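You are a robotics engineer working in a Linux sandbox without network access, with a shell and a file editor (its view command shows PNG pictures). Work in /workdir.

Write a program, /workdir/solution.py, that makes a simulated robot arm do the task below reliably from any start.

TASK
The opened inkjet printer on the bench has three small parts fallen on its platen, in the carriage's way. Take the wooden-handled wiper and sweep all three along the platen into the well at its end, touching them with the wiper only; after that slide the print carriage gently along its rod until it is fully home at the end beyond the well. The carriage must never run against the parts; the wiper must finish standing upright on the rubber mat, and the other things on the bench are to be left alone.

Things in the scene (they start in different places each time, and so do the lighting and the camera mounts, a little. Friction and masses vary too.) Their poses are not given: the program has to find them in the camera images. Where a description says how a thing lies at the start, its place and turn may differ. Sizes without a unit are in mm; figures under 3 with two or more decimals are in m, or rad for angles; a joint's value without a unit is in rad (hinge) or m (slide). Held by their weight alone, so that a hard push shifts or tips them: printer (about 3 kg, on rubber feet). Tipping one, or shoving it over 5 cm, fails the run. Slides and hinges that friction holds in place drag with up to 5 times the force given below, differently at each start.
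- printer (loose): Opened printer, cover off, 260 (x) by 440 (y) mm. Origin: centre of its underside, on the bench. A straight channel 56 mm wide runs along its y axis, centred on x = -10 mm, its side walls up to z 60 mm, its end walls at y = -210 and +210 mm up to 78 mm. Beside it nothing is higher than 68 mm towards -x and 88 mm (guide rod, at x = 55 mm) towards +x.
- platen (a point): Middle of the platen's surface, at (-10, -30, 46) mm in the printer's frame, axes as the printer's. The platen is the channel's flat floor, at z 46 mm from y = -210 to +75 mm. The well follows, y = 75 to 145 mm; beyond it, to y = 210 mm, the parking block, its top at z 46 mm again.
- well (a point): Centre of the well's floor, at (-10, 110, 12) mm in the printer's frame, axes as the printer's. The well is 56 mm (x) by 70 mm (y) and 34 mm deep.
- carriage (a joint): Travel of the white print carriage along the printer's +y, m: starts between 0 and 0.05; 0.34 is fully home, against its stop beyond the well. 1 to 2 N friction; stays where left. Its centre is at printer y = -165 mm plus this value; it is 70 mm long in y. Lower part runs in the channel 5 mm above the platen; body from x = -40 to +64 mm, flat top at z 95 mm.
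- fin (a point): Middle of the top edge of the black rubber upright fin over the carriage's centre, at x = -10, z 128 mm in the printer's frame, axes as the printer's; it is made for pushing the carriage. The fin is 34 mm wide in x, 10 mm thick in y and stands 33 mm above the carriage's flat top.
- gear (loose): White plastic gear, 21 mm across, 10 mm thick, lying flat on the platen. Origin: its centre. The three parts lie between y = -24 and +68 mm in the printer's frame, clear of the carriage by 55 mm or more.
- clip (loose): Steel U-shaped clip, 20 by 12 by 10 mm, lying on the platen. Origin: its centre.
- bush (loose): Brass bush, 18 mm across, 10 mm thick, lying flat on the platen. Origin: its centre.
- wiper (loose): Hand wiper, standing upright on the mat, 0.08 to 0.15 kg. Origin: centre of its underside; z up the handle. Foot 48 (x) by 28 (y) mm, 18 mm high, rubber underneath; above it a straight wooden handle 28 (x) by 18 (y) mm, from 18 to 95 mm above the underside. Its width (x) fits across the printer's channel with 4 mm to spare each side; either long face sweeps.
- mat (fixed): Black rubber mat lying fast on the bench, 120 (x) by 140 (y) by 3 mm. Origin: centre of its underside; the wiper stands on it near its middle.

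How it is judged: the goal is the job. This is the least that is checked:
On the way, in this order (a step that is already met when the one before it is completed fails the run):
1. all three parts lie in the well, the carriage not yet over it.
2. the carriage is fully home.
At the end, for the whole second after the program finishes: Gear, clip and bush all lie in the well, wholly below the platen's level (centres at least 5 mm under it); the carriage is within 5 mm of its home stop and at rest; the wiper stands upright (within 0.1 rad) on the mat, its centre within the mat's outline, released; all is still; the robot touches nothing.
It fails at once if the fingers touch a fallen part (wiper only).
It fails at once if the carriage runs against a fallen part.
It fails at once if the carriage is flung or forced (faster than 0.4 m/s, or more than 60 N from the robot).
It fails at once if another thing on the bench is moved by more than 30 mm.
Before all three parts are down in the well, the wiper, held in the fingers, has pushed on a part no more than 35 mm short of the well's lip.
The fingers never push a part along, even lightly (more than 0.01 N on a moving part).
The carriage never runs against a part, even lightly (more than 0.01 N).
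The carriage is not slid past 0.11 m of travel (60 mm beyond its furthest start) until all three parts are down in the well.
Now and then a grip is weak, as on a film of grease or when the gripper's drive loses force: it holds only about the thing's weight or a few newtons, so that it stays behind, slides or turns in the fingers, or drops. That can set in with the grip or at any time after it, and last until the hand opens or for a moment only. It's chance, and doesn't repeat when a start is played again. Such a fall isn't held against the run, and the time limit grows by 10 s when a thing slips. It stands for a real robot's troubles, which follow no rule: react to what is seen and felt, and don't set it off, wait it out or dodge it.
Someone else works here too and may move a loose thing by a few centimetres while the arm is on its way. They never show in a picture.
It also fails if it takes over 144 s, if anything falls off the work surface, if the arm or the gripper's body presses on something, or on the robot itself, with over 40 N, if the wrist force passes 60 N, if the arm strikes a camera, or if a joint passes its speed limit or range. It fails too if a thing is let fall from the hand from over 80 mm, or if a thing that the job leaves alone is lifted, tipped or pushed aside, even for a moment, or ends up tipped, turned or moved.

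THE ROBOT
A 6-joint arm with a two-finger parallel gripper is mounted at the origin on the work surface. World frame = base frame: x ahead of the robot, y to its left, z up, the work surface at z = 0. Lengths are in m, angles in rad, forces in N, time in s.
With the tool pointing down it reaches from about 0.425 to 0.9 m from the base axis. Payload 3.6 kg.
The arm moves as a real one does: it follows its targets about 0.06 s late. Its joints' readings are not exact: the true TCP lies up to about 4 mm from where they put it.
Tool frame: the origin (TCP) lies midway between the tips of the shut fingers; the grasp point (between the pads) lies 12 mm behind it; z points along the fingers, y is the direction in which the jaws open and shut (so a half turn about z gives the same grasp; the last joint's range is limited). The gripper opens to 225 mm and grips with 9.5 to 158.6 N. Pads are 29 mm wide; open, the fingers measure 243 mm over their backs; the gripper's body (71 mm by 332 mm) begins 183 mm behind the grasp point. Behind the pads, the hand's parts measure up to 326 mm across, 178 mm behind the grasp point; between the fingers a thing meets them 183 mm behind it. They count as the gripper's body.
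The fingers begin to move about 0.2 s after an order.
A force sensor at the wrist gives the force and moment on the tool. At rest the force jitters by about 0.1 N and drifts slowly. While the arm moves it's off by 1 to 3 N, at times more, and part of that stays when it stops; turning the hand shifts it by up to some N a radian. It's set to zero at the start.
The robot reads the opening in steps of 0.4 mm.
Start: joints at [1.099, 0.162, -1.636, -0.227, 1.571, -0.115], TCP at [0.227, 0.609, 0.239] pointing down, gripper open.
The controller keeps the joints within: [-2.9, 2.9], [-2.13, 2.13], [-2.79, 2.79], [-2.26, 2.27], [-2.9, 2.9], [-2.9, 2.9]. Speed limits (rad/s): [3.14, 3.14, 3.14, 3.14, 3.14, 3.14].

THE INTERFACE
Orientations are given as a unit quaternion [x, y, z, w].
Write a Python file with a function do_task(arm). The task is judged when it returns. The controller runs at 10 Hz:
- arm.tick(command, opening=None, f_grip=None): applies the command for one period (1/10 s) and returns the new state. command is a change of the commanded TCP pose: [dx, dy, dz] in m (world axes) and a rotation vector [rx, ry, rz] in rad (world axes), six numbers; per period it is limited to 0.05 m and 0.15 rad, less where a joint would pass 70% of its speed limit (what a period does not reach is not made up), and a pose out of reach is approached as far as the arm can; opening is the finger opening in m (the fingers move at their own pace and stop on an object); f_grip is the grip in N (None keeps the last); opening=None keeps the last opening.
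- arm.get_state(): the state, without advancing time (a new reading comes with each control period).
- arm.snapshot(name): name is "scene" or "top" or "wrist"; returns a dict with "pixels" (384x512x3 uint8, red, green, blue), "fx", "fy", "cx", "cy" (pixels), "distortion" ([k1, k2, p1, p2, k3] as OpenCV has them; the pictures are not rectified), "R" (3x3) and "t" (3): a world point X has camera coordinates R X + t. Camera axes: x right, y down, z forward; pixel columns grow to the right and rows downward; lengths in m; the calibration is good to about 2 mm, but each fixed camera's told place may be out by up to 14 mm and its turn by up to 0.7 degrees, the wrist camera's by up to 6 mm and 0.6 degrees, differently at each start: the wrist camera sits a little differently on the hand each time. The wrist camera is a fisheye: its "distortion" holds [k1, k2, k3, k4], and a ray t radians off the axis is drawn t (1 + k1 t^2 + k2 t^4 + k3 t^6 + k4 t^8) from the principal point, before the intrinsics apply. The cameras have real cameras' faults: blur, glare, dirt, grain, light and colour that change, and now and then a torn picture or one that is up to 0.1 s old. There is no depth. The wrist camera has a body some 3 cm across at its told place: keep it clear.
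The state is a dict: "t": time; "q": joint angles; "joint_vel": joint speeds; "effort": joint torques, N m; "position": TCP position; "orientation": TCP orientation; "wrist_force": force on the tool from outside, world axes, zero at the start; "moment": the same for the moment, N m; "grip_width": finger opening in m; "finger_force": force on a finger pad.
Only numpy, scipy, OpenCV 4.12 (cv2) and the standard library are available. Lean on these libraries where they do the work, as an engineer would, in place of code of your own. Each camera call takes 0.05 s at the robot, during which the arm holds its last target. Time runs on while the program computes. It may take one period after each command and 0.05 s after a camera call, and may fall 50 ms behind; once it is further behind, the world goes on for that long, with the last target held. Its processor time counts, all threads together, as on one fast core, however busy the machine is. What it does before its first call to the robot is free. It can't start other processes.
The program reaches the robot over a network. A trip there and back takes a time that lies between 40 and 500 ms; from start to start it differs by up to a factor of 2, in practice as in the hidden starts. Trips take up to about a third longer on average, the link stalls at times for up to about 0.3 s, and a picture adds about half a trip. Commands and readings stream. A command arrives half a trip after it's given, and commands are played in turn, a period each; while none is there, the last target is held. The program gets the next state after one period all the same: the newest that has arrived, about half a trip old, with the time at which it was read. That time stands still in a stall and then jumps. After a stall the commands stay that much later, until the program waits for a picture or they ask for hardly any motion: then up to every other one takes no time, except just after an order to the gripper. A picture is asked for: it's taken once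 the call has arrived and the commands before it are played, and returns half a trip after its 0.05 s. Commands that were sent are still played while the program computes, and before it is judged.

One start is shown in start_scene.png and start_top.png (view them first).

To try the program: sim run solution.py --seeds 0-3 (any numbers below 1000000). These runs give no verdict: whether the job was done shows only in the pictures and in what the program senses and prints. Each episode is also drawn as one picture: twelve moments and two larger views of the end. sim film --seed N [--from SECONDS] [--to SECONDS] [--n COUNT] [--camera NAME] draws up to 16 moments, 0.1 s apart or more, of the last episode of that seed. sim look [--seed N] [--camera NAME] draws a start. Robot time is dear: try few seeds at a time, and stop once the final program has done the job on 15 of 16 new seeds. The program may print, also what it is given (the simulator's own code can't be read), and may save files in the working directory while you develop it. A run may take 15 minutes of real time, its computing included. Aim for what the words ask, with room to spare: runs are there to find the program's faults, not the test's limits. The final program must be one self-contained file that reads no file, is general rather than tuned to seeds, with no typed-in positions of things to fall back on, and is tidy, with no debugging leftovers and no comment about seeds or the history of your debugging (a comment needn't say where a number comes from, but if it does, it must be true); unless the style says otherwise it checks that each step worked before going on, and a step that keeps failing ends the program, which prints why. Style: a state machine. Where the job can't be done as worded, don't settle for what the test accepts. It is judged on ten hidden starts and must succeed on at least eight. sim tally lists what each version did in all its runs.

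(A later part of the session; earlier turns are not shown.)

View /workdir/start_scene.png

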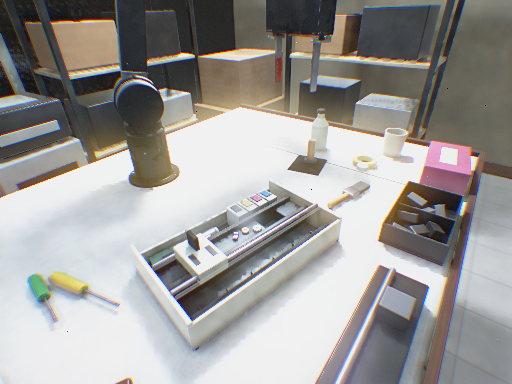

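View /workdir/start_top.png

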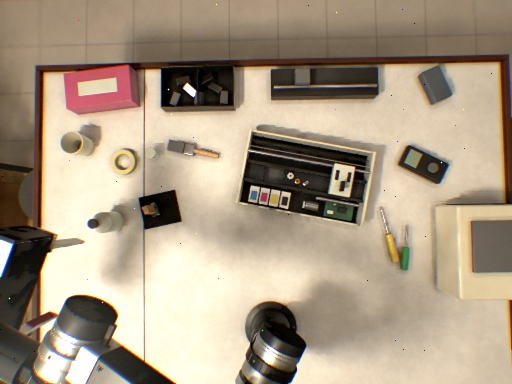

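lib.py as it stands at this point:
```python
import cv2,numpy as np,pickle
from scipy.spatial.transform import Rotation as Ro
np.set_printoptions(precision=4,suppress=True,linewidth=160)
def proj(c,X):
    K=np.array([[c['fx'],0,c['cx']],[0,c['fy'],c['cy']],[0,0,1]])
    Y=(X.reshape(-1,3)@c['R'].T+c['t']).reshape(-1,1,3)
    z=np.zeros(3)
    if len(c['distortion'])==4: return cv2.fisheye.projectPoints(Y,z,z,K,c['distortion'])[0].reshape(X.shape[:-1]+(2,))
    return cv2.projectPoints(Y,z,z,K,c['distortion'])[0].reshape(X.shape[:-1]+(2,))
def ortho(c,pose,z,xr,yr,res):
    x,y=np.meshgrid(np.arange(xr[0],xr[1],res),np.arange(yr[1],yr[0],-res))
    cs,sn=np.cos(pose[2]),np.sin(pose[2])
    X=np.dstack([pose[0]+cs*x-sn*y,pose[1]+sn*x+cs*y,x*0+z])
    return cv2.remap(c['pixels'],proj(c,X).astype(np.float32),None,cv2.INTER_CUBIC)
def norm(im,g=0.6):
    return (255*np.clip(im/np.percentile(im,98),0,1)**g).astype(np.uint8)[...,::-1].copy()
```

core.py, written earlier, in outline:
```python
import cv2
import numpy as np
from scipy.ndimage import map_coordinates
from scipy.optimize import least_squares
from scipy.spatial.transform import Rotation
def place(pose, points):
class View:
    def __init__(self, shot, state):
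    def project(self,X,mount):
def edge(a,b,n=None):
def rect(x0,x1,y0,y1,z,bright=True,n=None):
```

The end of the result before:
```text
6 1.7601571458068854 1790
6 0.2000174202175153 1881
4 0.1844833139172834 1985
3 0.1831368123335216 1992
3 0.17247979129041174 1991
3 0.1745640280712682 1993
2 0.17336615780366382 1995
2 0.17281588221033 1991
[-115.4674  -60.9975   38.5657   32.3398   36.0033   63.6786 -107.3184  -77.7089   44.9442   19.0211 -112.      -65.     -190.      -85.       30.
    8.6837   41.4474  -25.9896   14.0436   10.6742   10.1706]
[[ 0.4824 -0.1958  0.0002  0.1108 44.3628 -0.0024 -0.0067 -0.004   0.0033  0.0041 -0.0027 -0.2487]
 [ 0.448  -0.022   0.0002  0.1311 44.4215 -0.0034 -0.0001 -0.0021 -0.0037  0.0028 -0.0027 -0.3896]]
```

```bash
cd /workdir; python3 -c "
from lib import *; from core import *
I=[]
for f in ('4937','4545'):
    D=pickle.load(open(f'd/p_{f}.pk','rb'))
    W=[View(c,c['state']) for c in D if c['name']=='wrist']
    for k in (1,):
      r,g,b=W[k].rgb.transpose(2,0,1)
      I.append(np.hstack([cv2.resize(np.clip(a*255,0,255).astype(np.uint8)[40:260,180:380],None,fx=2.4,fy=2.4,interpolation=cv2.INTER_CUBIC) for a in ((r-b)*2,(g-b)*3,r-.7*b,np.sqrt(np.clip(r-b,0,1)*g)*1.5)]))
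cv2.imwrite('m2.png',np.vstack(I))
"
```

View /workdir/m2.png

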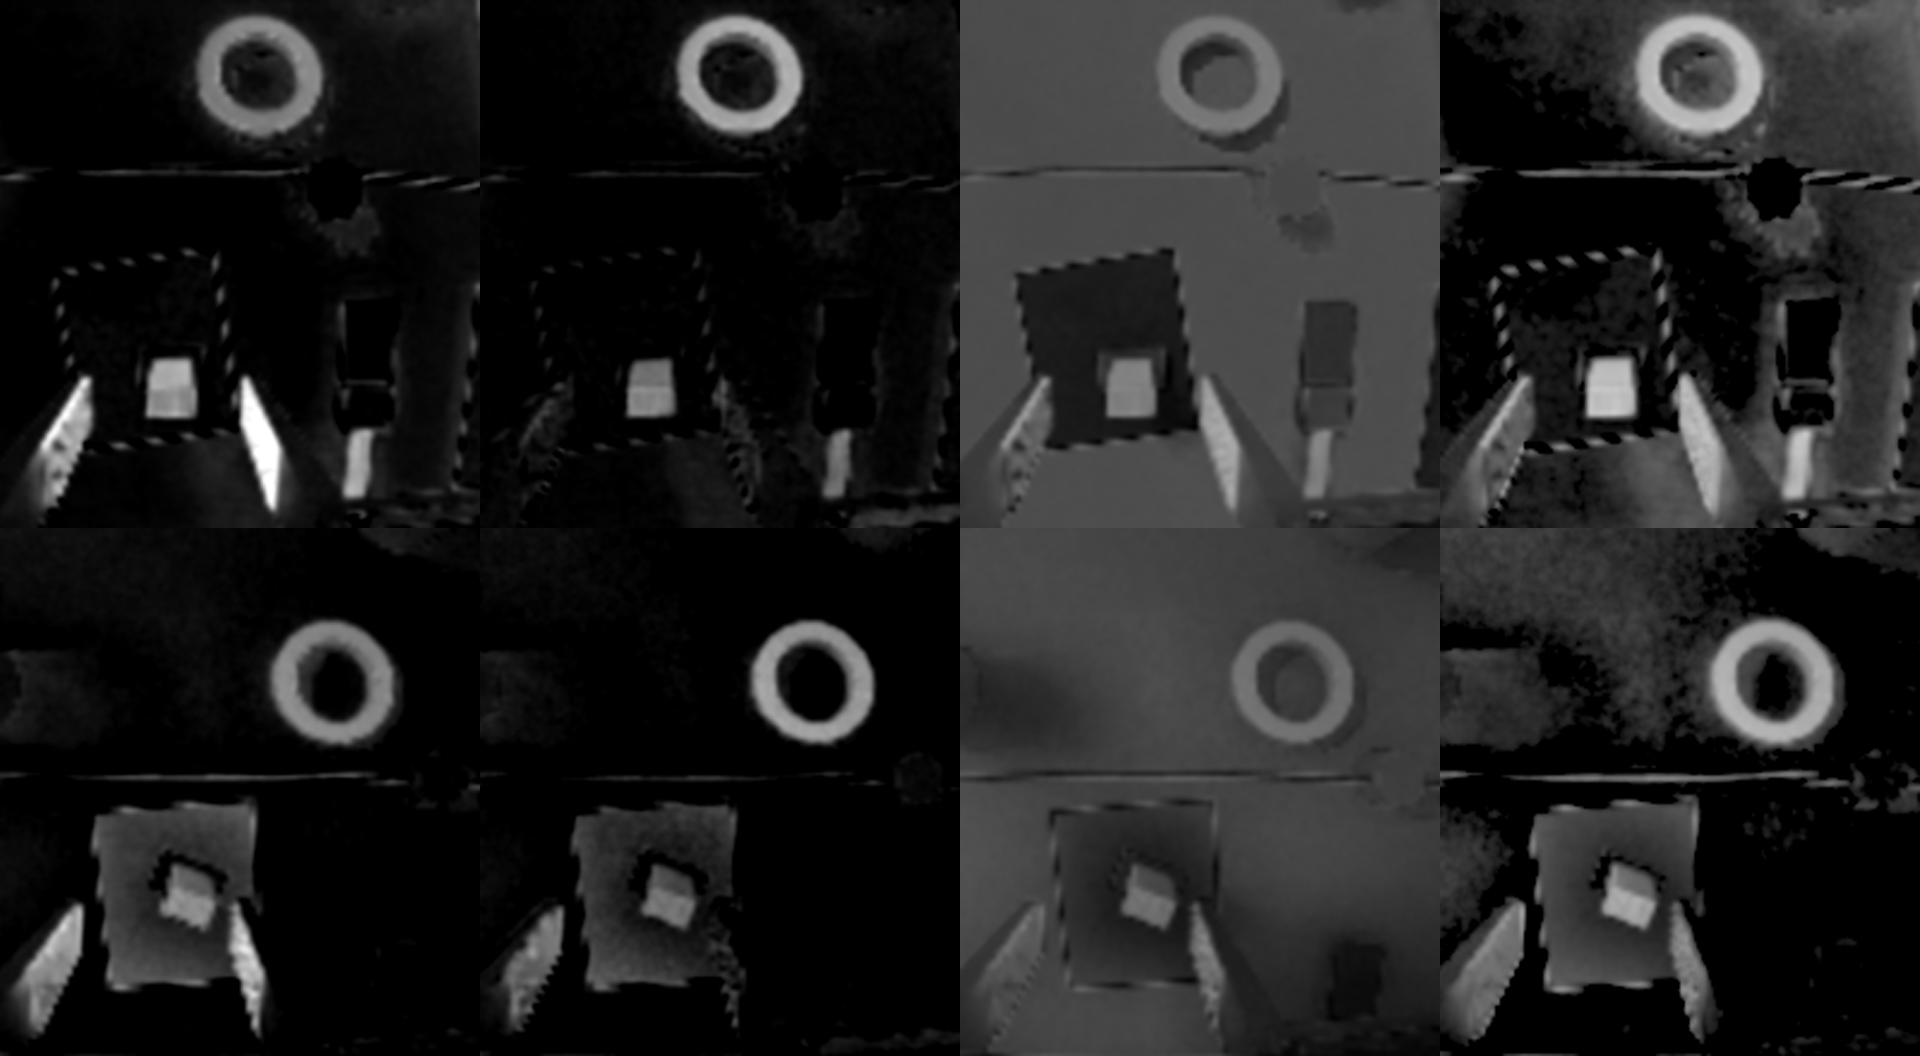

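```bash
cd /workdir; cat > solution.py <<'E'
"""Sweep three fallen parts into a printer's well with a wiper, then push the carriage home.

The top camera finds the printer and the mat roughly. The wrist camera, whose mount is first
calibrated on the mat, measures everything else by fitting edge models to its pictures.
Heights and the carriage's stop are found by touch. Units are m, rad, N and s unless marked mm.
"""
import cv2
import numpy as np
from scipy.ndimage import map_coordinates
from scipy.optimize import least_squares
from scipy.spatial.transform import Rotation

MM = 0.001
PERIOD = 0.1

# Printer, in its own frame.
CHANNEL_X = -0.010
PLATEN_Z = 0.046
WALL_Z = 0.060
LIP_Y = 0.075
WELL_END_Y = 0.145
CARRIAGE_Y = -0.165
CARRIAGE_HALF = 0.035
FIN_HALF = 0.005
HOME = 0.340

# Wiper and mat.
MAT_Z = 0.003
FOOT_HALF = 0.014
HANDLE_WIDTH = 0.028
HANDLE_BOX = np.array([[-14, -9, 18], [14, 9, 95]]) * MM

# Hand.
PAD_HALF = 0.0145
GRIP_Z = 0.036          # finger tips above the wiper's underside
GRIP_FORCE = 25.0
OPEN = 0.075
CARRY_Z = 0.100         # wiper's underside while it is carried
HOVER_Z = 0.135
PUSH_Z = 0.108          # finger tips while they push the fin
SWEEP_GAP = 0.0025      # between the wiper and the platen


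class StepFailed(Exception):
    """A step did not work; `retry` is the state to go on from, if not the same one."""

    def __init__(self, why, retry=None):
        super().__init__(why)
        self.retry = retry


# ---------------------------------------------------------------- geometry

def turn(yaw):
    return Rotation.from_euler("z", yaw)


def down(yaw):
    """Hand pointing down, with its x axis (the camera's side) along the heading `yaw`."""
    return turn(yaw) * Rotation.from_euler("x", np.pi)


def wrap(angle, period=2 * np.pi):
    return (angle + period / 2) % period - period / 2


def place(pose, points):
    """Points of a thing that stands at pose (x, y, z, yaw, ...), in world coordinates."""
    return np.asarray(points, float) @ turn(pose[3]).as_matrix().T + pose[:3]


def edge(a, b, count):
    """Samples of an edge (mm), bright on its left: each a point and a point just further on."""
    a, b = np.array(a, float), np.array(b, float)
    length = np.linalg.norm(b - a)
    points = a + np.linspace(2.5 / length, 1 - 2.5 / length, count)[:, None] * (b - a)
    return np.stack([points, points + (b - a) / length], 1) * MM


def rectangle(x0, x1, y0, y1, z, count, bright=True):
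    corners = [(x0, y0, z), (x1, y0, z), (x1, y1, z), (x0, y1, z)][::1 if bright else -1]
    return np.concatenate([edge(corners[i - 1], corners[i], count) for i in range(4)])


def far_edges(edges, eye):
    """Of a raised block's top edges, those whose equally bright side face is hidden from `eye`."""
    along = (edges[:, 1] - edges[:, 0]) / MM
    sight = eye - edges[:, 0]
    return edges[along[:, 1] * sight[:, 0] - along[:, 0] * sight[:, 1] < 0.005]


def box_outline(box, eye):
    """Edge samples of the silhouette of a bright box, seen from `eye` in the box's frame."""
    sides = set()
    for axis in range(3):
        for high in (0, 1):
            if (eye[axis] - box[high, axis]) * (2 * high - 1) > 0:
                ring = [tuple(np.roll((high, u, v), axis)) for u, v in ((0, 0), (1, 0), (1, 1), (0, 1))]
                ring = ring if high else ring[::-1]
                sides |= {(ring[i - 1], ring[i]) for i in range(4)}
    return np.concatenate([edge(box[a, range(3)] / MM, box[b, range(3)] / MM, 8)
                           for a, b in sorted(sides) if (b, a) not in sides])


# What the printer shows from above (mm); the cartridges, labels and marks were measured in pictures.
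CARTRIDGES = [(-115.5, -61, 38.6 + 36 * i, 70.9 + 36 * i) for i in range(4)]
LABELS = [(-107.3, -77.7, 45 + 36 * i, 64 + 36 * i) for i in range(4)]
CARRIAGE_TOP = (-40, 64, -35, 35)
CARRIAGE_MARKS = [(8.7, 41.4, -26, -15.3), (8.7, 41.4, 14, 24.7)]
PRINTER_BLOCKS = np.concatenate([rectangle(*r, 63.7, 5) for r in CARTRIDGES]
                                + [edge((-48, 30, 60), (-48, -70, 60), 12),
                                   edge((28, -70, 60), (28, 130, 60), 30)])
PRINTER_MARKS = np.concatenate([rectangle(*r, 63.7, 5, bright=False) for r in LABELS])
CARRIAGE_BLOCK = rectangle(*CARRIAGE_TOP, 95, 12)
CARRIAGE_MARK_EDGES = np.concatenate([rectangle(*r, 95, 5, bright=False) for r in CARRIAGE_MARKS])
MAT_EDGES = rectangle(-60, 60, -70, 70, 3, 16, bright=False)

# Sketches for template matching: rectangles (mm) with their brightness, the first being the frame.
PRINTER_SKETCH = ([((-145, 145, -235, 235), 1.0), ((-122, 122, -208, 208), 0.15), ((50, 60, -208, 208), 0.6),
                   ((-40, 64, -175, -105), 0.7)]
                  + [(r, 1.0) for r in CARTRIDGES] + [(r, 0.4) for r in LABELS])
CARTRIDGE_SKETCH = ([((-118, 70, -40, 190), 0.15), ((51, 59, -40, 190), 0.6)]
                    + [(r, 1.0) for r in CARTRIDGES] + [(r, 0.4) for r in LABELS])
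CARRIAGE_SKETCH = [((-46, 70, -45, 45), 0.15), (CARRIAGE_TOP, 1.0), ((-27, 7, -7, 7), 0.15)] + [
    (r, 0.15) for r in CARRIAGE_MARKS]
MAT_SKETCH = [((-80, 80, -90, 90), 1.0), ((-60, 60, -70, 70), 0.1), ((-20, 20, -20, 20), 0.3)]


# ---------------------------------------------------------------- vision

class View:
    """One picture with its camera model; `mount` corrects the camera's told turn and place."""

    def __init__(self, shot, mount=np.zeros(6)):
        self.K = np.array([[shot["fx"], 0, shot["cx"]], [0, shot["fy"], shot["cy"]], [0, 0, 1]])
        self.distortion = np.asarray(shot["distortion"], float)
        self.fisheye = len(self.distortion) == 4
        self.told = np.asarray(shot["R"], float), np.asarray(shot["t"], float)
        self.set_mount(mount)
        rgb = cv2.GaussianBlur(shot["pixels"].astype(np.float32), (0, 0), 0.7)
        rgb /= np.maximum(np.percentile(rgb[20:230:3, 100:412:3], 85, axis=(0, 1)), 1).astype(np.float32)
        self.white = rgb.min(2)
        self.grey = rgb.mean(2)
        self.wood = rgb[..., 0] - 0.7 * rgb[..., 2]
        self.free = np.ones(self.white.shape, np.uint8)

    def set_mount(self, mount):
        fix = Rotation.from_rotvec(mount[:3]).as_matrix()
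        self.R, self.t = fix @ self.told[0], fix @ self.told[1] + mount[3:]
        self.eye = -self.R.T @ self.t

    def mask_hand(self, position, rotation, width):
        """Mark the pixels that the fingers and the gripper's body cover."""
        for side in (-1, 1):
            finger = [(x, side * (width / 2 + y), z) for x in (-0.015, 0.015)
                      for y, z in ((-0.006, 0), (0.012, 0), (-0.004, -0.18), (0.02, -0.18))]
            outline = self.project(rotation.apply(finger) + position)
            cv2.fillConvexPoly(self.free, cv2.convexHull(outline.astype(np.int32)), 0)
        self.free[252:] = 0

    def project(self, points):
        local = (points.reshape(-1, 3) @ self.R.T + self.t)[None]
        model = cv2.fisheye if self.fisheye else cv2
        pixels = model.projectPoints(local, np.zeros(3), np.zeros(3), self.K, self.distortion)[0]
        return pixels.reshape(points.shape[:-1] + (2,))

    def plan(self, image, pose, z, extent, cell):
        """The plane at height z in the frame `pose`, resampled: columns along x, rows along y."""
        x0, x1, y0, y1 = extent
        origin, right, ahead = place(pose, [(x0, y0, z), (x0 + cell, y0, z), (x0, y0 + cell, z)])
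        to_ray = self.R @ np.column_stack([right - origin, ahead - origin, origin - self.eye])
        size = round((x1 - x0) / cell) + 1, round((y1 - y0) / cell) + 1
        model = cv2.fisheye if self.fisheye else cv2
        to_ray[:, 1] *= -1      # a right-handed virtual camera, whose rows are flipped back below
        flip = np.diag([1.0, -1.0, 1.0])
        maps = model.initUndistortRectifyMap(self.K, self.distortion, flip @ np.linalg.inv(to_ray),
                                             np.eye(3), size, cv2.CV_32FC1)
        return cv2.remap(image, *maps, cv2.INTER_LINEAR, borderMode=cv2.BORDER_REPLICATE)

    def find_edges(self, image, edges, reach):
        """Search across each projected edge sample: (pixels found, normals, found, in sight)."""
        pixels = self.project(edges)
        start, along = pixels[:, 0], pixels[:, 1] - pixels[:, 0]
        along /= np.linalg.norm(along, axis=1, keepdims=True) + 1e-9
        normal = np.column_stack([-along[:, 1], along[:, 0]])
        steps = np.arange(-reach - 1, reach + 1.1, 0.5)
        grid = (start[:, None, None] + steps[:, None, None] * normal[:, None, None]
                + np.array([-1, 0, 1])[:, None] * along[:, None, None])
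        profile = map_coordinates(image, [grid[..., 1], grid[..., 0]], order=1, mode="nearest").mean(2)
        fall = profile[:, :-2] - profile[:, 2:]
        best = fall.argmax(1)
        inner = best.clip(1, fall.shape[1] - 2)
        a, b, c = (fall[np.arange(len(best)), inner + k] for k in (-1, 0, 1))
        offset = steps[inner + 1] + (0.25 * (a - c) / np.minimum(a - 2 * b + c, -1e-9)).clip(-0.5, 0.5)
        in_sight = map_coordinates(self.free, [start[:, 1], start[:, 0]], order=0) > 0
        return start + offset[:, None] * normal, normal, in_sight & (best == inner) & (b > 0.012), in_sight


def match_sketch(view, sketch, pose, z, span, yaws, cell):
    """Best place for a sketch within `span` (x, y) of `pose`, over turns `yaws`: (pose, score)."""
    x0, x1, y0, y1 = np.array(sketch[0][0]) * MM
    fine = np.zeros((round((y1 - y0) / MM), round((x1 - x0) / MM)), np.float32)
    for (left, right, near, far), shade in sketch:
        fine[round(near - y0 / MM):round(far - y0 / MM), round(left - x0 / MM):round(right - x0 / MM)] = shade
    template = cv2.resize(fine, None, fx=MM / cell, fy=MM / cell, interpolation=cv2.INTER_AREA)
    extent = (x0 - span[0] + cell / 2, x1 + span[0], y0 - span[1] + cell / 2, y1 + span[1])
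    best = None, -1.0
    for yaw in yaws:
        frame = np.r_[pose[:3], pose[3] + yaw]
        scores = cv2.matchTemplate(view.plan(view.white, frame, z, extent, cell), template, cv2.TM_CCOEFF_NORMED)
        _, score, _, (col, row) = cv2.minMaxLoc(scores)
        if score > best[1]:
            best = np.r_[place(frame, (col * cell - span[0], row * cell - span[1], 0)), frame[3]], score
    return best


def fit_edges(views, channel, samples, to_world, guess, spread, reaches, remount=False):
    """Fit parameters so that model edges land on the pictures' edges.

    samples(view, parameters) gives the edge samples to look for, to_world(parameters, samples) places
    them, and `spread` says how far each parameter may be from its guess. With `remount`, the last six
    parameters are the camera's mount. Returns the parameters and, per view, the share of edges that fit.
    """
    guess, spread = np.append(guess, 0.0), np.append(spread, 0.3)   # plus the glow of bright areas, in pixels

    def placed(view, values, local):
        if remount:
            view.set_mount(values[-7:-1])
        return to_world(values[:-1], local)

    def misses(values):
        return [((view.project(placed(view, values, local[:, 0])) - pixels) * normal).sum(1)[found] + values[-1]
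                for view, local, (pixels, normal, found, _) in zip(views, models, matches)]

    steps = np.zeros(len(guess))
    for reach in reaches:
        values = guess + steps * spread
        models = [samples(view, values[:-1]) for view in views]
        matches = [view.find_edges(getattr(view, channel), placed(view, values, local), reach)
                   for view, local in zip(views, models)]
        steps = least_squares(lambda s: np.concatenate(misses(guess + s * spread) + [0.3 * s]), steps,
                              loss="soft_l1" if reach > 3 else "cauchy", f_scale=0.5, max_nfev=8).x
    values = guess + steps * spread
    shares = [np.sum(abs(miss) < 0.8) / max(match[3].sum(), 10) for miss, match in zip(misses(values), matches)]
    return values[:-1], np.array(shares)


def survey(view):
    """Rough poses of the printer and the mat, from the top camera."""
    middle = np.array([0.55, 0.0, 0.0, 0.0])
    poses = []
    for name, sketch, z, period in (("printer", PRINTER_SKETCH, WALL_Z, 2 * np.pi), ("mat", MAT_SKETCH, 0.0, np.pi)):
        pose, _ = match_sketch(view, sketch, middle, z, (0.48, 0.48), np.arange(-period / 2, period / 2, 0.13), 0.008)
        pose, score = match_sketch(view, sketch, pose, z, (0.024, 0.024), np.arange(-0.14, 0.15, 0.02), 0.003)
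        if score < 0.6:
            raise StepFailed(f"the top camera shows no {name}")
        poses.append(pose)
    return poses


def calibrate(views, mat):
    """The mat's pose and the wrist camera's mount, from views of the mat with the hand turned about."""
    starts = [match_sketch(view, MAT_SKETCH, mat, MAT_Z, (0.05, 0.05), np.arange(-0.12, 0.13, 0.03), 0.002)[0]
              for view in views]
    values, shares = fit_edges(views, "grey", lambda view, values: MAT_EDGES, place,
                               np.r_[np.mean(starts, 0), np.zeros(6)],
                               [0.02, 0.02, 1e-4, 0.1] + [0.006] * 3 + [0.004] * 3, (10, 5, 2, 2), remount=True)
    return values[:4], values[4:], shares


def locate_printer(view, guess, travel, travel_span):
    """The printer's pose and the carriage's travel, which lies within `travel_span` of `travel`."""
    pose, _ = match_sketch(view, CARTRIDGE_SKETCH, guess, WALL_Z, (0.07, 0.07), np.arange(-0.3, 0.31, 0.03), 0.002)
    if travel_span:
        frame = np.r_[place(pose, (0, CARRIAGE_Y + travel, 0)), pose[3]]
        found, _ = match_sketch(view, CARRIAGE_SKETCH, frame, 0.095, (0.006, travel_span), [0.0], 0.002)
        travel += turn(pose[3]).inv().apply(found[:3] - frame[:3])[1]

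    def samples(view, values):
        eye = turn(values[3]).inv().apply(view.eye - values[:3])
        shift = np.array([0, CARRIAGE_Y + values[4], 0])
        fixed = np.concatenate([far_edges(PRINTER_BLOCKS, eye), PRINTER_MARKS])
        moving = np.concatenate([far_edges(CARRIAGE_BLOCK, eye - shift), CARRIAGE_MARK_EDGES])
        return np.concatenate([np.pad(part, ((0, 0), (0, 0), (0, 1)), constant_values=rides)
                               for rides, part in enumerate((fixed, moving))])

    def to_world(values, local):
        return place(values, local[..., :3] + local[..., 3:] * [0, CARRIAGE_Y + values[4], 0])

    values, shares = fit_edges([view], "white", samples, to_world, np.r_[pose, travel],
                               [0.01, 0.01, 0.001, 0.05, 0.01 if travel_span else 1e-4], (4, 3, 2, 2))
    if shares[0] < 0.55:
        raise StepFailed(f"the printer is not recognised ({shares[0]:.0%} of its edges fit)")
    print('  printer', values, shares)
    return values[:4], values[4]


def bright_things(view, printer, y0, y1, z):
    """The y ranges of the things that stand out from the channel's dark floor between y0 and y1."""
    extent = (CHANNEL_X - 0.026, CHANNEL_X + 0.026, y0, y1)
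    floor = view.plan(view.grey, printer, z, extent, MM)
    raised = floor - cv2.morphologyEx(floor, cv2.MORPH_OPEN, np.ones((27, 27), np.uint8))
    mask = (raised > 0.06 + 0.2 * np.median(floor)) & (view.plan(view.free, printer, z, extent, MM) > 0)
    _, _, stats, _ = cv2.connectedComponentsWithStats(mask.astype(np.uint8))
    return [(y0 + top * MM, y0 + (top + height) * MM) for _, top, width, height, area in stats[1:]
            if area >= 40 and min(width, height) >= 7]


def locate_wiper(view, guess, span):
    """Pose of the wiper standing within `span` of `guess`, on a surface at the guess's height."""
    corners = np.stack(np.meshgrid(*HANDLE_BOX.T), -1).reshape(-1, 3)
    offsets = np.arange(-span, span + MM, 0.002)
    spots = np.stack(np.meshgrid(offsets, offsets, [0.0]), -1).reshape(-1, 3) + guess[:3]
    pose = np.array(guess[:4])
    for _ in range(2):
        pixels = view.project(spots + [0, 0, 0.06])
        anchor, best = view.project(pose[:3] + [0, 0, 0.06]), (-1.0, pose)
        for yaw in np.arange(0, np.pi, np.pi / 12):
            shape = np.zeros((71, 71), np.uint8)
            outline = view.project(place(np.r_[pose[:3], yaw], corners)) - anchor + 35
            cv2.fillConvexPoly(shape, cv2.convexHull(np.round(outline * 16).astype(np.int32)), 1, shift=4)
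            ring = cv2.dilate(shape, np.ones((7, 7), np.uint8)) - shape
            contrast = cv2.filter2D(np.where(view.free, view.wood, np.float32(0.25)), -1,
                                    shape / shape.sum() - ring / ring.sum())
            scores = map_coordinates(contrast, pixels.T[::-1], order=1)
            if scores.max() > best[0]:
                best = scores.max(), np.r_[spots[scores.argmax()], yaw]
        score, pose = best

    def samples(view, values):
        return box_outline(HANDLE_BOX, turn(values[3]).inv().apply(view.eye - values[:3]))

    pose, shares = fit_edges([view], "wood", samples, place, pose, [0.01, 0.01, 1e-4, 0.3], (3, 2, 2))
    print('  wiper', pose, score, shares)
    if score < 0.1 or shares[0] < 0.6:
        raise StepFailed("no standing wiper is seen")
    return pose


# ---------------------------------------------------------------- motion

class Hand:
    """The arm as a hand that points down, with the commanded pose kept here."""

    def __init__(self, arm):
        self.arm = arm
        self.state = arm.get_state()
        self.position = np.array(self.state["position"], float)
        self.rotation = Rotation.from_quat(self.state["orientation"])
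        self.mount = np.zeros(6)

    @property
    def yaw(self):
        x, y, _ = self.rotation.apply((1, 0, 0))
        return np.arctan2(y, x)

    @property
    def force(self):
        return np.array(self.state["wrist_force"])

    def step(self, position, rotation):
        command = np.r_[position - self.position, (rotation * self.rotation.inv()).as_rotvec()]
        self.position, self.rotation = np.array(position, float), rotation
        self.state = self.arm.tick(command)

    def wait(self, seconds):
        for _ in range(round(seconds / PERIOD)):
            self.state = self.arm.tick(np.zeros(6))

    def settle(self):
        """Wait until the readings show the arm at rest at its target."""
        for _ in range(20):
            self.wait(PERIOD)
            if (np.linalg.norm(self.state["position"] - self.position) < 0.0015
                    and np.abs(self.state["joint_vel"]).max() < 0.015):
                return

    def move(self, target, yaw=None, speed=0.3, stop=None):
        """Go straight to `target`, gathering and losing speed smoothly. False if stop() cut it short."""
        start, rotation, shift = self.position, self.rotation, np.asarray(target) - self.position
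        swing, tilt = 0.0, np.zeros(3)
        if yaw is not None:     # headings are counted from the arm's direction, to keep the last joint in range
            before, after = np.arctan2(start[1], start[0]), np.arctan2(target[1], target[0])
            swing = after + wrap(yaw - after) - before - wrap(self.yaw - before)
            tilt = (down(self.yaw) * rotation.inv()).as_rotvec()
        distance = np.linalg.norm(shift)
        cruise = max(distance / speed, abs(swing) / 1.2, np.linalg.norm(tilt) / 0.8, PERIOD)
        ramp = min(cruise, max(distance / cruise / 0.5, abs(swing) / cruise / 2.5))
        rates = np.convolve(np.ones(int(np.ceil(cruise / PERIOD))), np.ones(int(ramp / PERIOD) + 1))
        for share in np.cumsum(rates) / rates.sum():
            self.step(start + share * shift, turn(share * swing) * Rotation.from_rotvec(share * tilt) * rotation)
            if stop and stop():
                return False
        return True

    def push(self, target, speed, limit, sideways=None):
        """Move towards `target` until the force against the move passes `limit` (or the force across it
        passes `sideways`). Returns where that was felt, or None if the way was free."""
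        heading = (target - self.position) / np.linalg.norm(target - self.position)
        rest = self.force

        def felt():
            force = self.force - rest
            against = -force @ heading
            return against > limit or (sideways and np.linalg.norm(force + against * heading) > sideways)

        if self.move(target, speed=speed, stop=felt):
            for _ in range(15):
                self.wait(PERIOD)
                if felt() or (target - self.state["position"]) @ heading < 0.0007:
                    break
            if not felt():
                return None
        touched = np.array(self.state["position"])
        back = self.position - heading * max((self.position - touched) @ heading, 0)
        self.move(back, speed=0.1)
        return back

    def fingers(self, opening, wait=True):
        """Order an opening and, with `wait`, return the width at which the fingers stop."""
        self.state = self.arm.tick(np.zeros(6), opening, GRIP_FORCE)
        widths = [self.state["grip_width"]]
        while wait and len(widths) < 30:
            self.wait(PERIOD)
            widths.append(self.state["grip_width"])
            if abs(widths[-1] - opening) < 0.002 or (
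                    len(widths) > 4 and np.ptp(widths[-3:]) < 0.0005 and abs(widths[-1] - widths[0]) > 0.005):
                break
        return widths[-1]

    def look(self):
        self.wait(0.5)
        view = View(self.arm.snapshot("wrist"), self.mount)
        self.state = self.arm.get_state()
        view.mask_hand(self.position, self.rotation, self.state["grip_width"])
        return view


# ---------------------------------------------------------------- the task

class Job:
    """The state machine: each state is a method that returns the next state or raises StepFailed."""

    MAX_FAILURES = 4

    def __init__(self, arm):
        self.hand = Hand(arm)
        self.printer = self.mat = self.wiper = None
        self.travel = 0.025
        self.parts = []
        self.grip_z = GRIP_Z

    def run(self):
        state, failures = self.survey_bench, {}
        while state:
            print(f"{self.hand.state['t']:.1f} {state.__name__}")
            try:
                state = state()
            except StepFailed as failure:
                name = state.__name__
                failures[name] = failures.get(name, 0) + 1
                print(f"{name}: {failure}")
                if failures[name] >= self.MAX_FAILURES:
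                    print(f"Giving up: {name} keeps failing.")
                    return
                state = failure.retry or state
        print("Done: the parts are in the well, the carriage is home and the wiper is on the mat.")

    def channel(self, y, z):
        """A point over the channel's centre line."""
        return place(np.r_[self.printer[:2], 0, self.printer[3]], (CHANNEL_X, y, z))

    @property
    def heading(self):
        """The hand's yaw over the printer: jaws across the channel, camera towards the well."""
        return self.printer[3] + np.pi / 2

    def rise(self, z):
        if self.hand.position[2] < z - MM:
            self.hand.move(np.r_[self.hand.position[:2], z], speed=0.15)

    def look_at_printer(self, y, z, travel_span):
        self.rise(z)
        self.hand.move(self.channel(y, z), self.heading)
        view = self.hand.look()
        self.printer, self.travel = locate_printer(view, np.r_[self.printer[:2], 0, self.printer[3]],
                                                   self.travel, travel_span)
        return view

    def parts_on_platen(self, view):
        front = CARRIAGE_Y + self.travel + CARRIAGE_HALF
        return bright_things(view, self.printer, front + 0.015, LIP_Y - 0.003, PLATEN_Z + 0.007)

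    def survey_bench(self):
        self.hand.fingers(OPEN, wait=False)
        self.printer, self.mat = survey(View(self.hand.arm.snapshot("top")))
        print('  ', self.printer, self.mat)
        return self.calibrate_camera

    def calibrate_camera(self):
        hand, views = self.hand, []
        self.rise(0.26)
        bearing = np.arctan2(self.mat[1], self.mat[0])
        for z, swing, back in ((0.26, 1.2, 0.0), (0.26, -1.9, 0.06), (HOVER_Z, -1.9, 0.0), (HOVER_Z, -0.35, 0.03),
                               (HOVER_Z, 1.2, 0.05)):
            yaw = bearing + swing
            hand.move(place(np.r_[self.mat[:3], yaw], (-back, 0, z)), yaw)
            views.append(hand.look())
        mat, mount, shares = calibrate(views, self.mat)
        print('  ', mat, mount, shares)
        if np.sort(shares)[1] < 0.7:
            raise StepFailed("the views of the mat do not agree")
        self.mat, hand.mount = mat, mount
        self.wiper = np.r_[mat[:2], MAT_Z, mat[3]]
        return self.inspect_printer

    def inspect_printer(self):
        self.hand.fingers(0.12, wait=False)
        self.rise(0.17)
        self.parts = self.parts_on_platen(self.look_at_printer(-0.11, 0.17, 0.04))
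        print('  parts', self.parts)
        if not self.parts:
            raise StepFailed("no parts are seen on the platen")
        return self.pick_wiper

    def pick_wiper(self):
        hand = self.hand
        hand.fingers(OPEN, wait=False)
        hover = self.wiper[2] + 0.125
        self.rise(hover)
        hand.move(place(np.r_[self.wiper[:3], self.heading], (-0.05, 0, hover - self.wiper[2])), self.heading)
        self.wiper = locate_wiper(hand.look(), self.wiper, 0.07)
        for _ in range(3):
            yaw = self.heading + wrap(self.wiper[3] + np.pi / 2 - self.heading, np.pi)
            hand.move(self.wiper[:3] + [0, 0, 0.11], yaw)
            aimed, self.wiper = self.wiper, locate_wiper(hand.look(), self.wiper, 0.06)
            if np.linalg.norm(self.wiper[:2] - aimed[:2]) < 0.006:
                break
        yaw = self.heading + wrap(self.wiper[3] + np.pi / 2 - self.heading, np.pi)
        hand.move(self.wiper[:3] + [0, 0, 0.11], yaw)
        if hand.push(self.wiper[:3] + [0, 0, GRIP_Z], 0.06, 8.0) is not None:
            raise StepFailed("the fingers met something on the way down")
        hand.look()
        width = hand.fingers(0.0)
        print('  width', width)
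        if abs(width - HANDLE_WIDTH) > 0.003:
            hand.fingers(OPEN)
            raise StepFailed(f"the fingers closed to {width / MM:.0f} mm, not on the handle")
        hand.look()
        return self.carry_wiper

    def carry_wiper(self):
        self.rise(CARRY_Z + GRIP_Z)
        self.hand.look()
        view = self.look_at_printer(-0.06, CARRY_Z + GRIP_Z, 0)
        print('  parts', self.parts_on_platen(view))
        return self.lower_wiper

    def lower_wiper(self):
        hand = self.hand
        front = CARRIAGE_Y + self.travel + CARRIAGE_HALF
        first = min(near for near, _ in self.parts)
        y = max((front + first) / 2, first - FOOT_HALF - 0.02)
        hand.move(self.channel(y, CARRY_Z + GRIP_Z), self.heading)
        hand.move(self.channel(y, WALL_Z + 0.008 + GRIP_Z), speed=0.1)
        hand.settle()
        if hand.push(self.channel(y, PLATEN_Z + 0.006 + GRIP_Z), 0.012, 4.0) is not None:
            raise StepFailed("the wiper met something above the platen", self.carry_wiper)
        touched = hand.push(self.channel(y, PLATEN_Z - 0.008 + GRIP_Z), 0.005, 2.5)
        if touched is None:
            raise StepFailed("the platen was not felt", self.carry_wiper)
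        print('  touched', touched[2] - PLATEN_Z - GRIP_Z)
        hand.move(touched + [0, 0, SWEEP_GAP])
        hand.look()
        return self.sweep

    def sweep(self):
        hand = self.hand
        if hand.push(self.channel(0.10, hand.position[2]), 0.035, 7.0, 7.0) is not None:
            raise StepFailed("the sweep jammed", self.carry_wiper)
        hand.look()
        return self.return_wiper

    def return_wiper(self):
        hand = self.hand
        self.rise(CARRY_Z + GRIP_Z)
        hand.move(np.r_[self.mat[:2], CARRY_Z + GRIP_Z])
        hand.move(np.r_[self.mat[:2], MAT_Z + 0.007 + GRIP_Z], speed=0.12)
        hand.settle()
        touched = hand.push(np.r_[self.mat[:2], MAT_Z - 0.008 + GRIP_Z], 0.006, 2.5)
        print('  touched', touched)
        hand.fingers(OPEN)
        self.rise(HOVER_Z)
        self.wiper = locate_wiper(hand.look(), np.r_[self.mat[:2], MAT_Z, 0], 0.06)
        return self.check_platen

    def check_platen(self):
        self.hand.fingers(0.12, wait=False)
        view = self.look_at_printer(-0.11, 0.17, 0.04)
        self.parts = self.parts_on_platen(view)
        print('  well', bright_things(view, self.printer, LIP_Y + 0.003, WELL_END_Y, 0.022))
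        if self.parts:
            raise StepFailed("parts are still on the platen", self.pick_wiper)
        return self.push_carriage

    def push_carriage(self):
        hand = self.hand
        behind = CARRIAGE_Y - FIN_HALF - PAD_HALF
        hand.fingers(0.0, wait=False)
        hand.move(self.channel(behind + self.travel - 0.012, 0.15), self.heading)
        hand.settle()
        if hand.push(self.channel(behind + self.travel - 0.012, PUSH_Z), 0.04, 6.0) is not None:
            raise StepFailed("the fingers met something behind the fin", self.check_platen)
        hand.move(self.channel(behind + self.travel + 0.006, PUSH_Z), speed=0.02)
        print(hand.push(self.channel(behind + HOME - 0.008, PUSH_Z), 0.06, 18.0))
        t = hand.push(self.channel(behind + HOME + 0.008, PUSH_Z), 0.005, 8.0)
        print('  stop', t, self.channel(behind + HOME, PUSH_Z))
        hand.move(self.channel(behind + HOME - 0.015, PUSH_Z), speed=0.05)
        self.travel = HOME
        return self.check_carriage

    def check_carriage(self):
        self.rise(0.16)
        self.hand.fingers(0.12, wait=False)
        self.look_at_printer(0.05, 0.16, 0.04)
        return None


def do_task(arm):
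    Job(arm).run()
E
cat > rec.py <<'E'

# ---- development recorder
import pickle as _pk, sys as _sys, traceback as _tb, hashlib as _hl
np.set_printoptions(precision=4,suppress=True,linewidth=170)
_do=do_task
class _Rec:
    def __init__(s,a): s.a=a;s.T=[];s.S=[];s.job=None
    def get_state(s): return s.a.get_state()
    def _who(s):
        f=_sys._getframe(2);n=[]
        while f and f.f_code.co_name!='run': n.append(f.f_code.co_name);f=f.f_back
        if f: s.job=f.f_locals.get('self')
        return n[::-1]
    def tick(s,c,*a,**k):
        w=s._who();st=s.a.tick(c,*a,**k);s.T.append((w,s.job.hand.position.copy(),st));return st
    def snapshot(s,n):
        w=s._who();c=s.a.snapshot(n);d=dict(c);h=s.job.hand
        d.update(name=n,who=w,state=s.a.get_state(),pos=h.position.copy(),quat=h.rotation.as_quat(),mount=h.mount.copy(),job={k:v for k,v in vars(s.job).items() if k!='hand' and not callable(v)});s.S.append(_pk.loads(_pk.dumps(d)));return c
def do_task(arm):
    r=_Rec(arm)
    try:_do(r)
    except Exception: print(_tb.format_exc())
    finally:
        n='d/r_%s.pk'%_hl.md5(r.S[0]['t'].tobytes()).hexdigest()[:5];_pk.dump((r.S,r.T),open(n,'wb'));print(n)
E
cat > go.sh <<'E'
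cat solution.py rec.py > dev.py; sim run dev.py --seeds $1
E
cat > t1.py <<'E'
from lib import *; import solution as S, time
for f in ('4937','4545'):
    D=pickle.load(open(f'd/p_{f}.pk','rb'))
    t=time.process_time();pr,mat=S.survey(S.View(D[0]));print(pr,mat,time.process_time()-t)
    W=[]
    for c in D:
        if c['name']=='wrist':
            v=S.View(c);s=c['state'];v.mask_hand(s['position'],Ro.from_quat(s['orientation']),s['grip_width']);W.append(v)
    t=time.process_time();print(S.calibrate(W[:3],mat),time.process_time()-t)
    for v in W[:3]: t=time.process_time();S.locate_wiper(v,np.r_[mat[:2],.003,0],.07);print(time.process_time()-t)
    for v in W[3:7]: t=time.process_time();p,q=S.locate_printer(v,pr,.025,.04);print(time.process_time()-t,np.array(S.bright_things(v,p,-.07,.072,.053)).ravel())
for i in range(1,9):
    c=dict(D[0]);c['pixels']=cv2.imread(f'pics/look_{i}.png')[...,::-1];print(S.survey(S.View(c)))
E
python3 t1.py
```

```text
[ 0.4904 -0.1916  0.      0.1084] [0.5323 0.3251 0.     0.1392] 0.5876463269999999
(array([0.525 , 0.3188, 0.    , 0.1489]), array([-0.0028, -0.0109, -0.003 ,  0.0002,  0.0004, -0.0027]), array([1., 1., 1.])) 0.4197930200000002
  wiper [0.5436 0.3096 0.003  0.0644] 0.2803816 [0.7917]
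1.4464389799999995
  wiper [0.5431 0.309  0.003  0.0306] 0.304607 [0.9792]
1.3619728120000003
  wiper [0.5429 0.3089 0.003  0.1046] 0.27876505 [0.9792]
1.2814483770000002
  printer [ 0.4828 -0.2005  0.005   0.1125  0.045 ] [1.]
0.3159748019999995 [-0.019  0.004  0.011  0.039  0.047  0.064]
  printer [ 0.483  -0.2004  0.0044  0.1128  0.0445] [1.]
0.2837023150000002 [-0.021  0.004  0.011  0.038  0.046  0.064]
Traceback (most recent call last):
  File "/workdir/t1.py", line 11, in <module>
    for v in W[3:7]: t=time.process_time();p,q=S.locate_printer(v,pr,.025,.04);print(time.process_time()-t,np.array(S.bright_things(v,p,-.07,.072,.053)).ravel())
                                               ~~~~~~~~~~~~~~~~^^^^^^^^^^^^^^^
  File "/workdir/solution.py", line 293, in locate_printer
    raise StepFailed(f"the printer is not recognised ({shares[0]:.0%} of its edges fit)")
solution.StepFailed: the printer is not recognised (15% of its edges fit)
```

```bash
cd /workdir; python3 - <<'E'
s=open('solution.py').read()
s=s.replace("""        to_ray[:, 1] *= -1      # a right-handed virtual camera, whose rows are flipped back below
        flip = np.diag([1.0, -1.0, 1.0])
        maps = model.initUndistortRectifyMap(self.K, self.distortion, flip @ np.linalg.inv(to_ray),
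                                             np.eye(3), size, cv2.CV_32FC1)
""","""        maps = model.initUndistortRectifyMap(self.K, self.distortion, np.linalg.inv(to_ray), np.eye(3), size,
                                             cv2.CV_32FC1)
""")
a=s.index("    pose = np.array(guess[:4])\n    for _ in range(2):");b=s.index("    def samples(view, values):\n        return box_outline")
s=s[:a]+"""    pixels = view.project(spots + [0, 0, 0.06]).clip(0, np.array(view.wood.shape[::-1]) - 1)
    low, high = np.maximum(pixels.min(0).astype(int) - 30, 0), pixels.max(0).astype(int) + 30
    wood = np.where(view.free, view.wood, np.float32(0.25))[low[1]:high[1], low[0]:high[0]]
    pose = np.array(guess[:4])
    for _ in range(2):      # the outline depends on the place, so search again with that of the first find
        anchor, best = view.project(pose[:3] + [0, 0, 0.06]), (-1.0, pose)
        for yaw in np.arange(0, np.pi, np.pi / 12):
            shape = np.zeros((61, 61), np.uint8)
            outline = view.project(place(np.r_[pose[:3], yaw], corners)) - anchor + 30
            cv2.fillConvexPoly(shape, cv2.convexHull(np.round(outline * 16).astype(np.int32)), 1, shift=4)
            ring = cv2.dilate(shape, np.ones((7, 7), np.uint8)) - shape
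            contrast = cv2.filter2D(wood, -1, np.float32(shape / shape.sum() - ring / ring.sum()))
            scores = map_coordinates(contrast, (pixels - low).T[::-1], order=1)
            if scores.max() > best[0]:
                best = scores.max(), np.r_[spots[scores.argmax()], yaw]
        score, pose = best

"""+s[b:]
s=s.replace("MM = 0.001\n","cv2.setNumThreads(1)\n\nMM = 0.001\n")
open('solution.py','w').write(s)
E
sed -i 's/W\[3:7\]/W[3:5]/' t1.py; OMP_NUM_THREADS=1 python3 t1.py
```

```text
[ 0.4904 -0.1916  0.      0.1084] [0.5323 0.3251 0.     0.1392] 0.241318922
(array([0.525 , 0.3188, 0.    , 0.1489]), array([-0.0028, -0.0109, -0.003 ,  0.0002,  0.0004, -0.0027]), array([1., 1., 1.])) 0.25820164999999995
  wiper [0.5436 0.3096 0.003  0.0644] 0.2803816 [0.7917]
0.21692204900000012
  wiper [0.5431 0.309  0.003  0.0306] 0.304607 [0.9792]
0.23525503600000008
  wiper [0.5429 0.3089 0.003  0.1046] 0.27876505 [0.9792]
0.236740253
  printer [ 0.4828 -0.2005  0.005   0.1125  0.045 ] [1.]
0.233527681 [-0.019  0.004  0.011  0.039  0.047  0.064]
  printer [ 0.483  -0.2004  0.0044  0.1128  0.0445] [1.]
0.2569161769999999 [-0.021  0.004  0.011  0.038  0.046  0.064]
[ 0.4404 -0.0008  0.      0.1284] [0.4796 0.3864 0.     0.0792] 0.23720479699999997
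(array([0.4875, 0.3642, 0.    , 0.0709]), array([-0.0038, -0.0052, -0.0024,  0.0001,  0.0003, -0.0017]), array([1., 1., 1.])) 0.24630731400000005
  wiper [0.4942 0.3809 0.003  2.7929] 0.19326624 [1.]
0.21432373599999988
  wiper [0.4944 0.381  0.003  2.7644] 0.21201546 [0.9167]
0.24948442900000023
  wiper [0.494  0.3808 0.003  2.7878] 0.24419636 [0.9792]
0.26337009600000005
  printer [ 0.444  -0.0261  0.0041  0.1302  0.0672] [0.9068]
0.2195584730000002 [-0.022  0.006  0.015  0.034  0.041  0.063]
  printer [ 0.4444 -0.026   0.0041  0.1322  0.0448] [1.]
0.2230473829999995 [-0.022  0.006 -0.016  0.01   0.016  0.035  0.041  0.064]
[array([ 0.4404, -0.0008,  0.    ,  0.1284]), array([0.4796, 0.3864, 0.    , 0.0792])]
[array([ 0.5623, -0.1314,  0.    , -0.1916]), array([ 0.3814,  0.2209,  0.    , -0.0308])]
[array([ 0.6029, -0.1482,  0.    , -0.0016]), array([0.5962, 0.188 , 0.    , 0.1892])]
[array([ 0.5014, -0.1789,  0.    , -0.2116]), array([0.4707, 0.2163, 0.    , 0.1792])]
[array([ 0.5107,  0.009 ,  0.    , -0.0916]), array([ 0.4545,  0.4095,  0.    , -0.1208])]
[array([ 0.4622, -0.0242,  0.    , -0.0916]), array([ 0.3827,  0.3837,  0.    , -0.2108])]
[array([ 0.5631, -0.1393,  0.    ,  0.0184]), array([0.4085, 0.2145, 0.    , 0.0492])]
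[array([ 0.4679, -0.0602,  0.    ,  0.0684]), array([ 0.5032,  0.4106,  0.    , -0.2208])]
```

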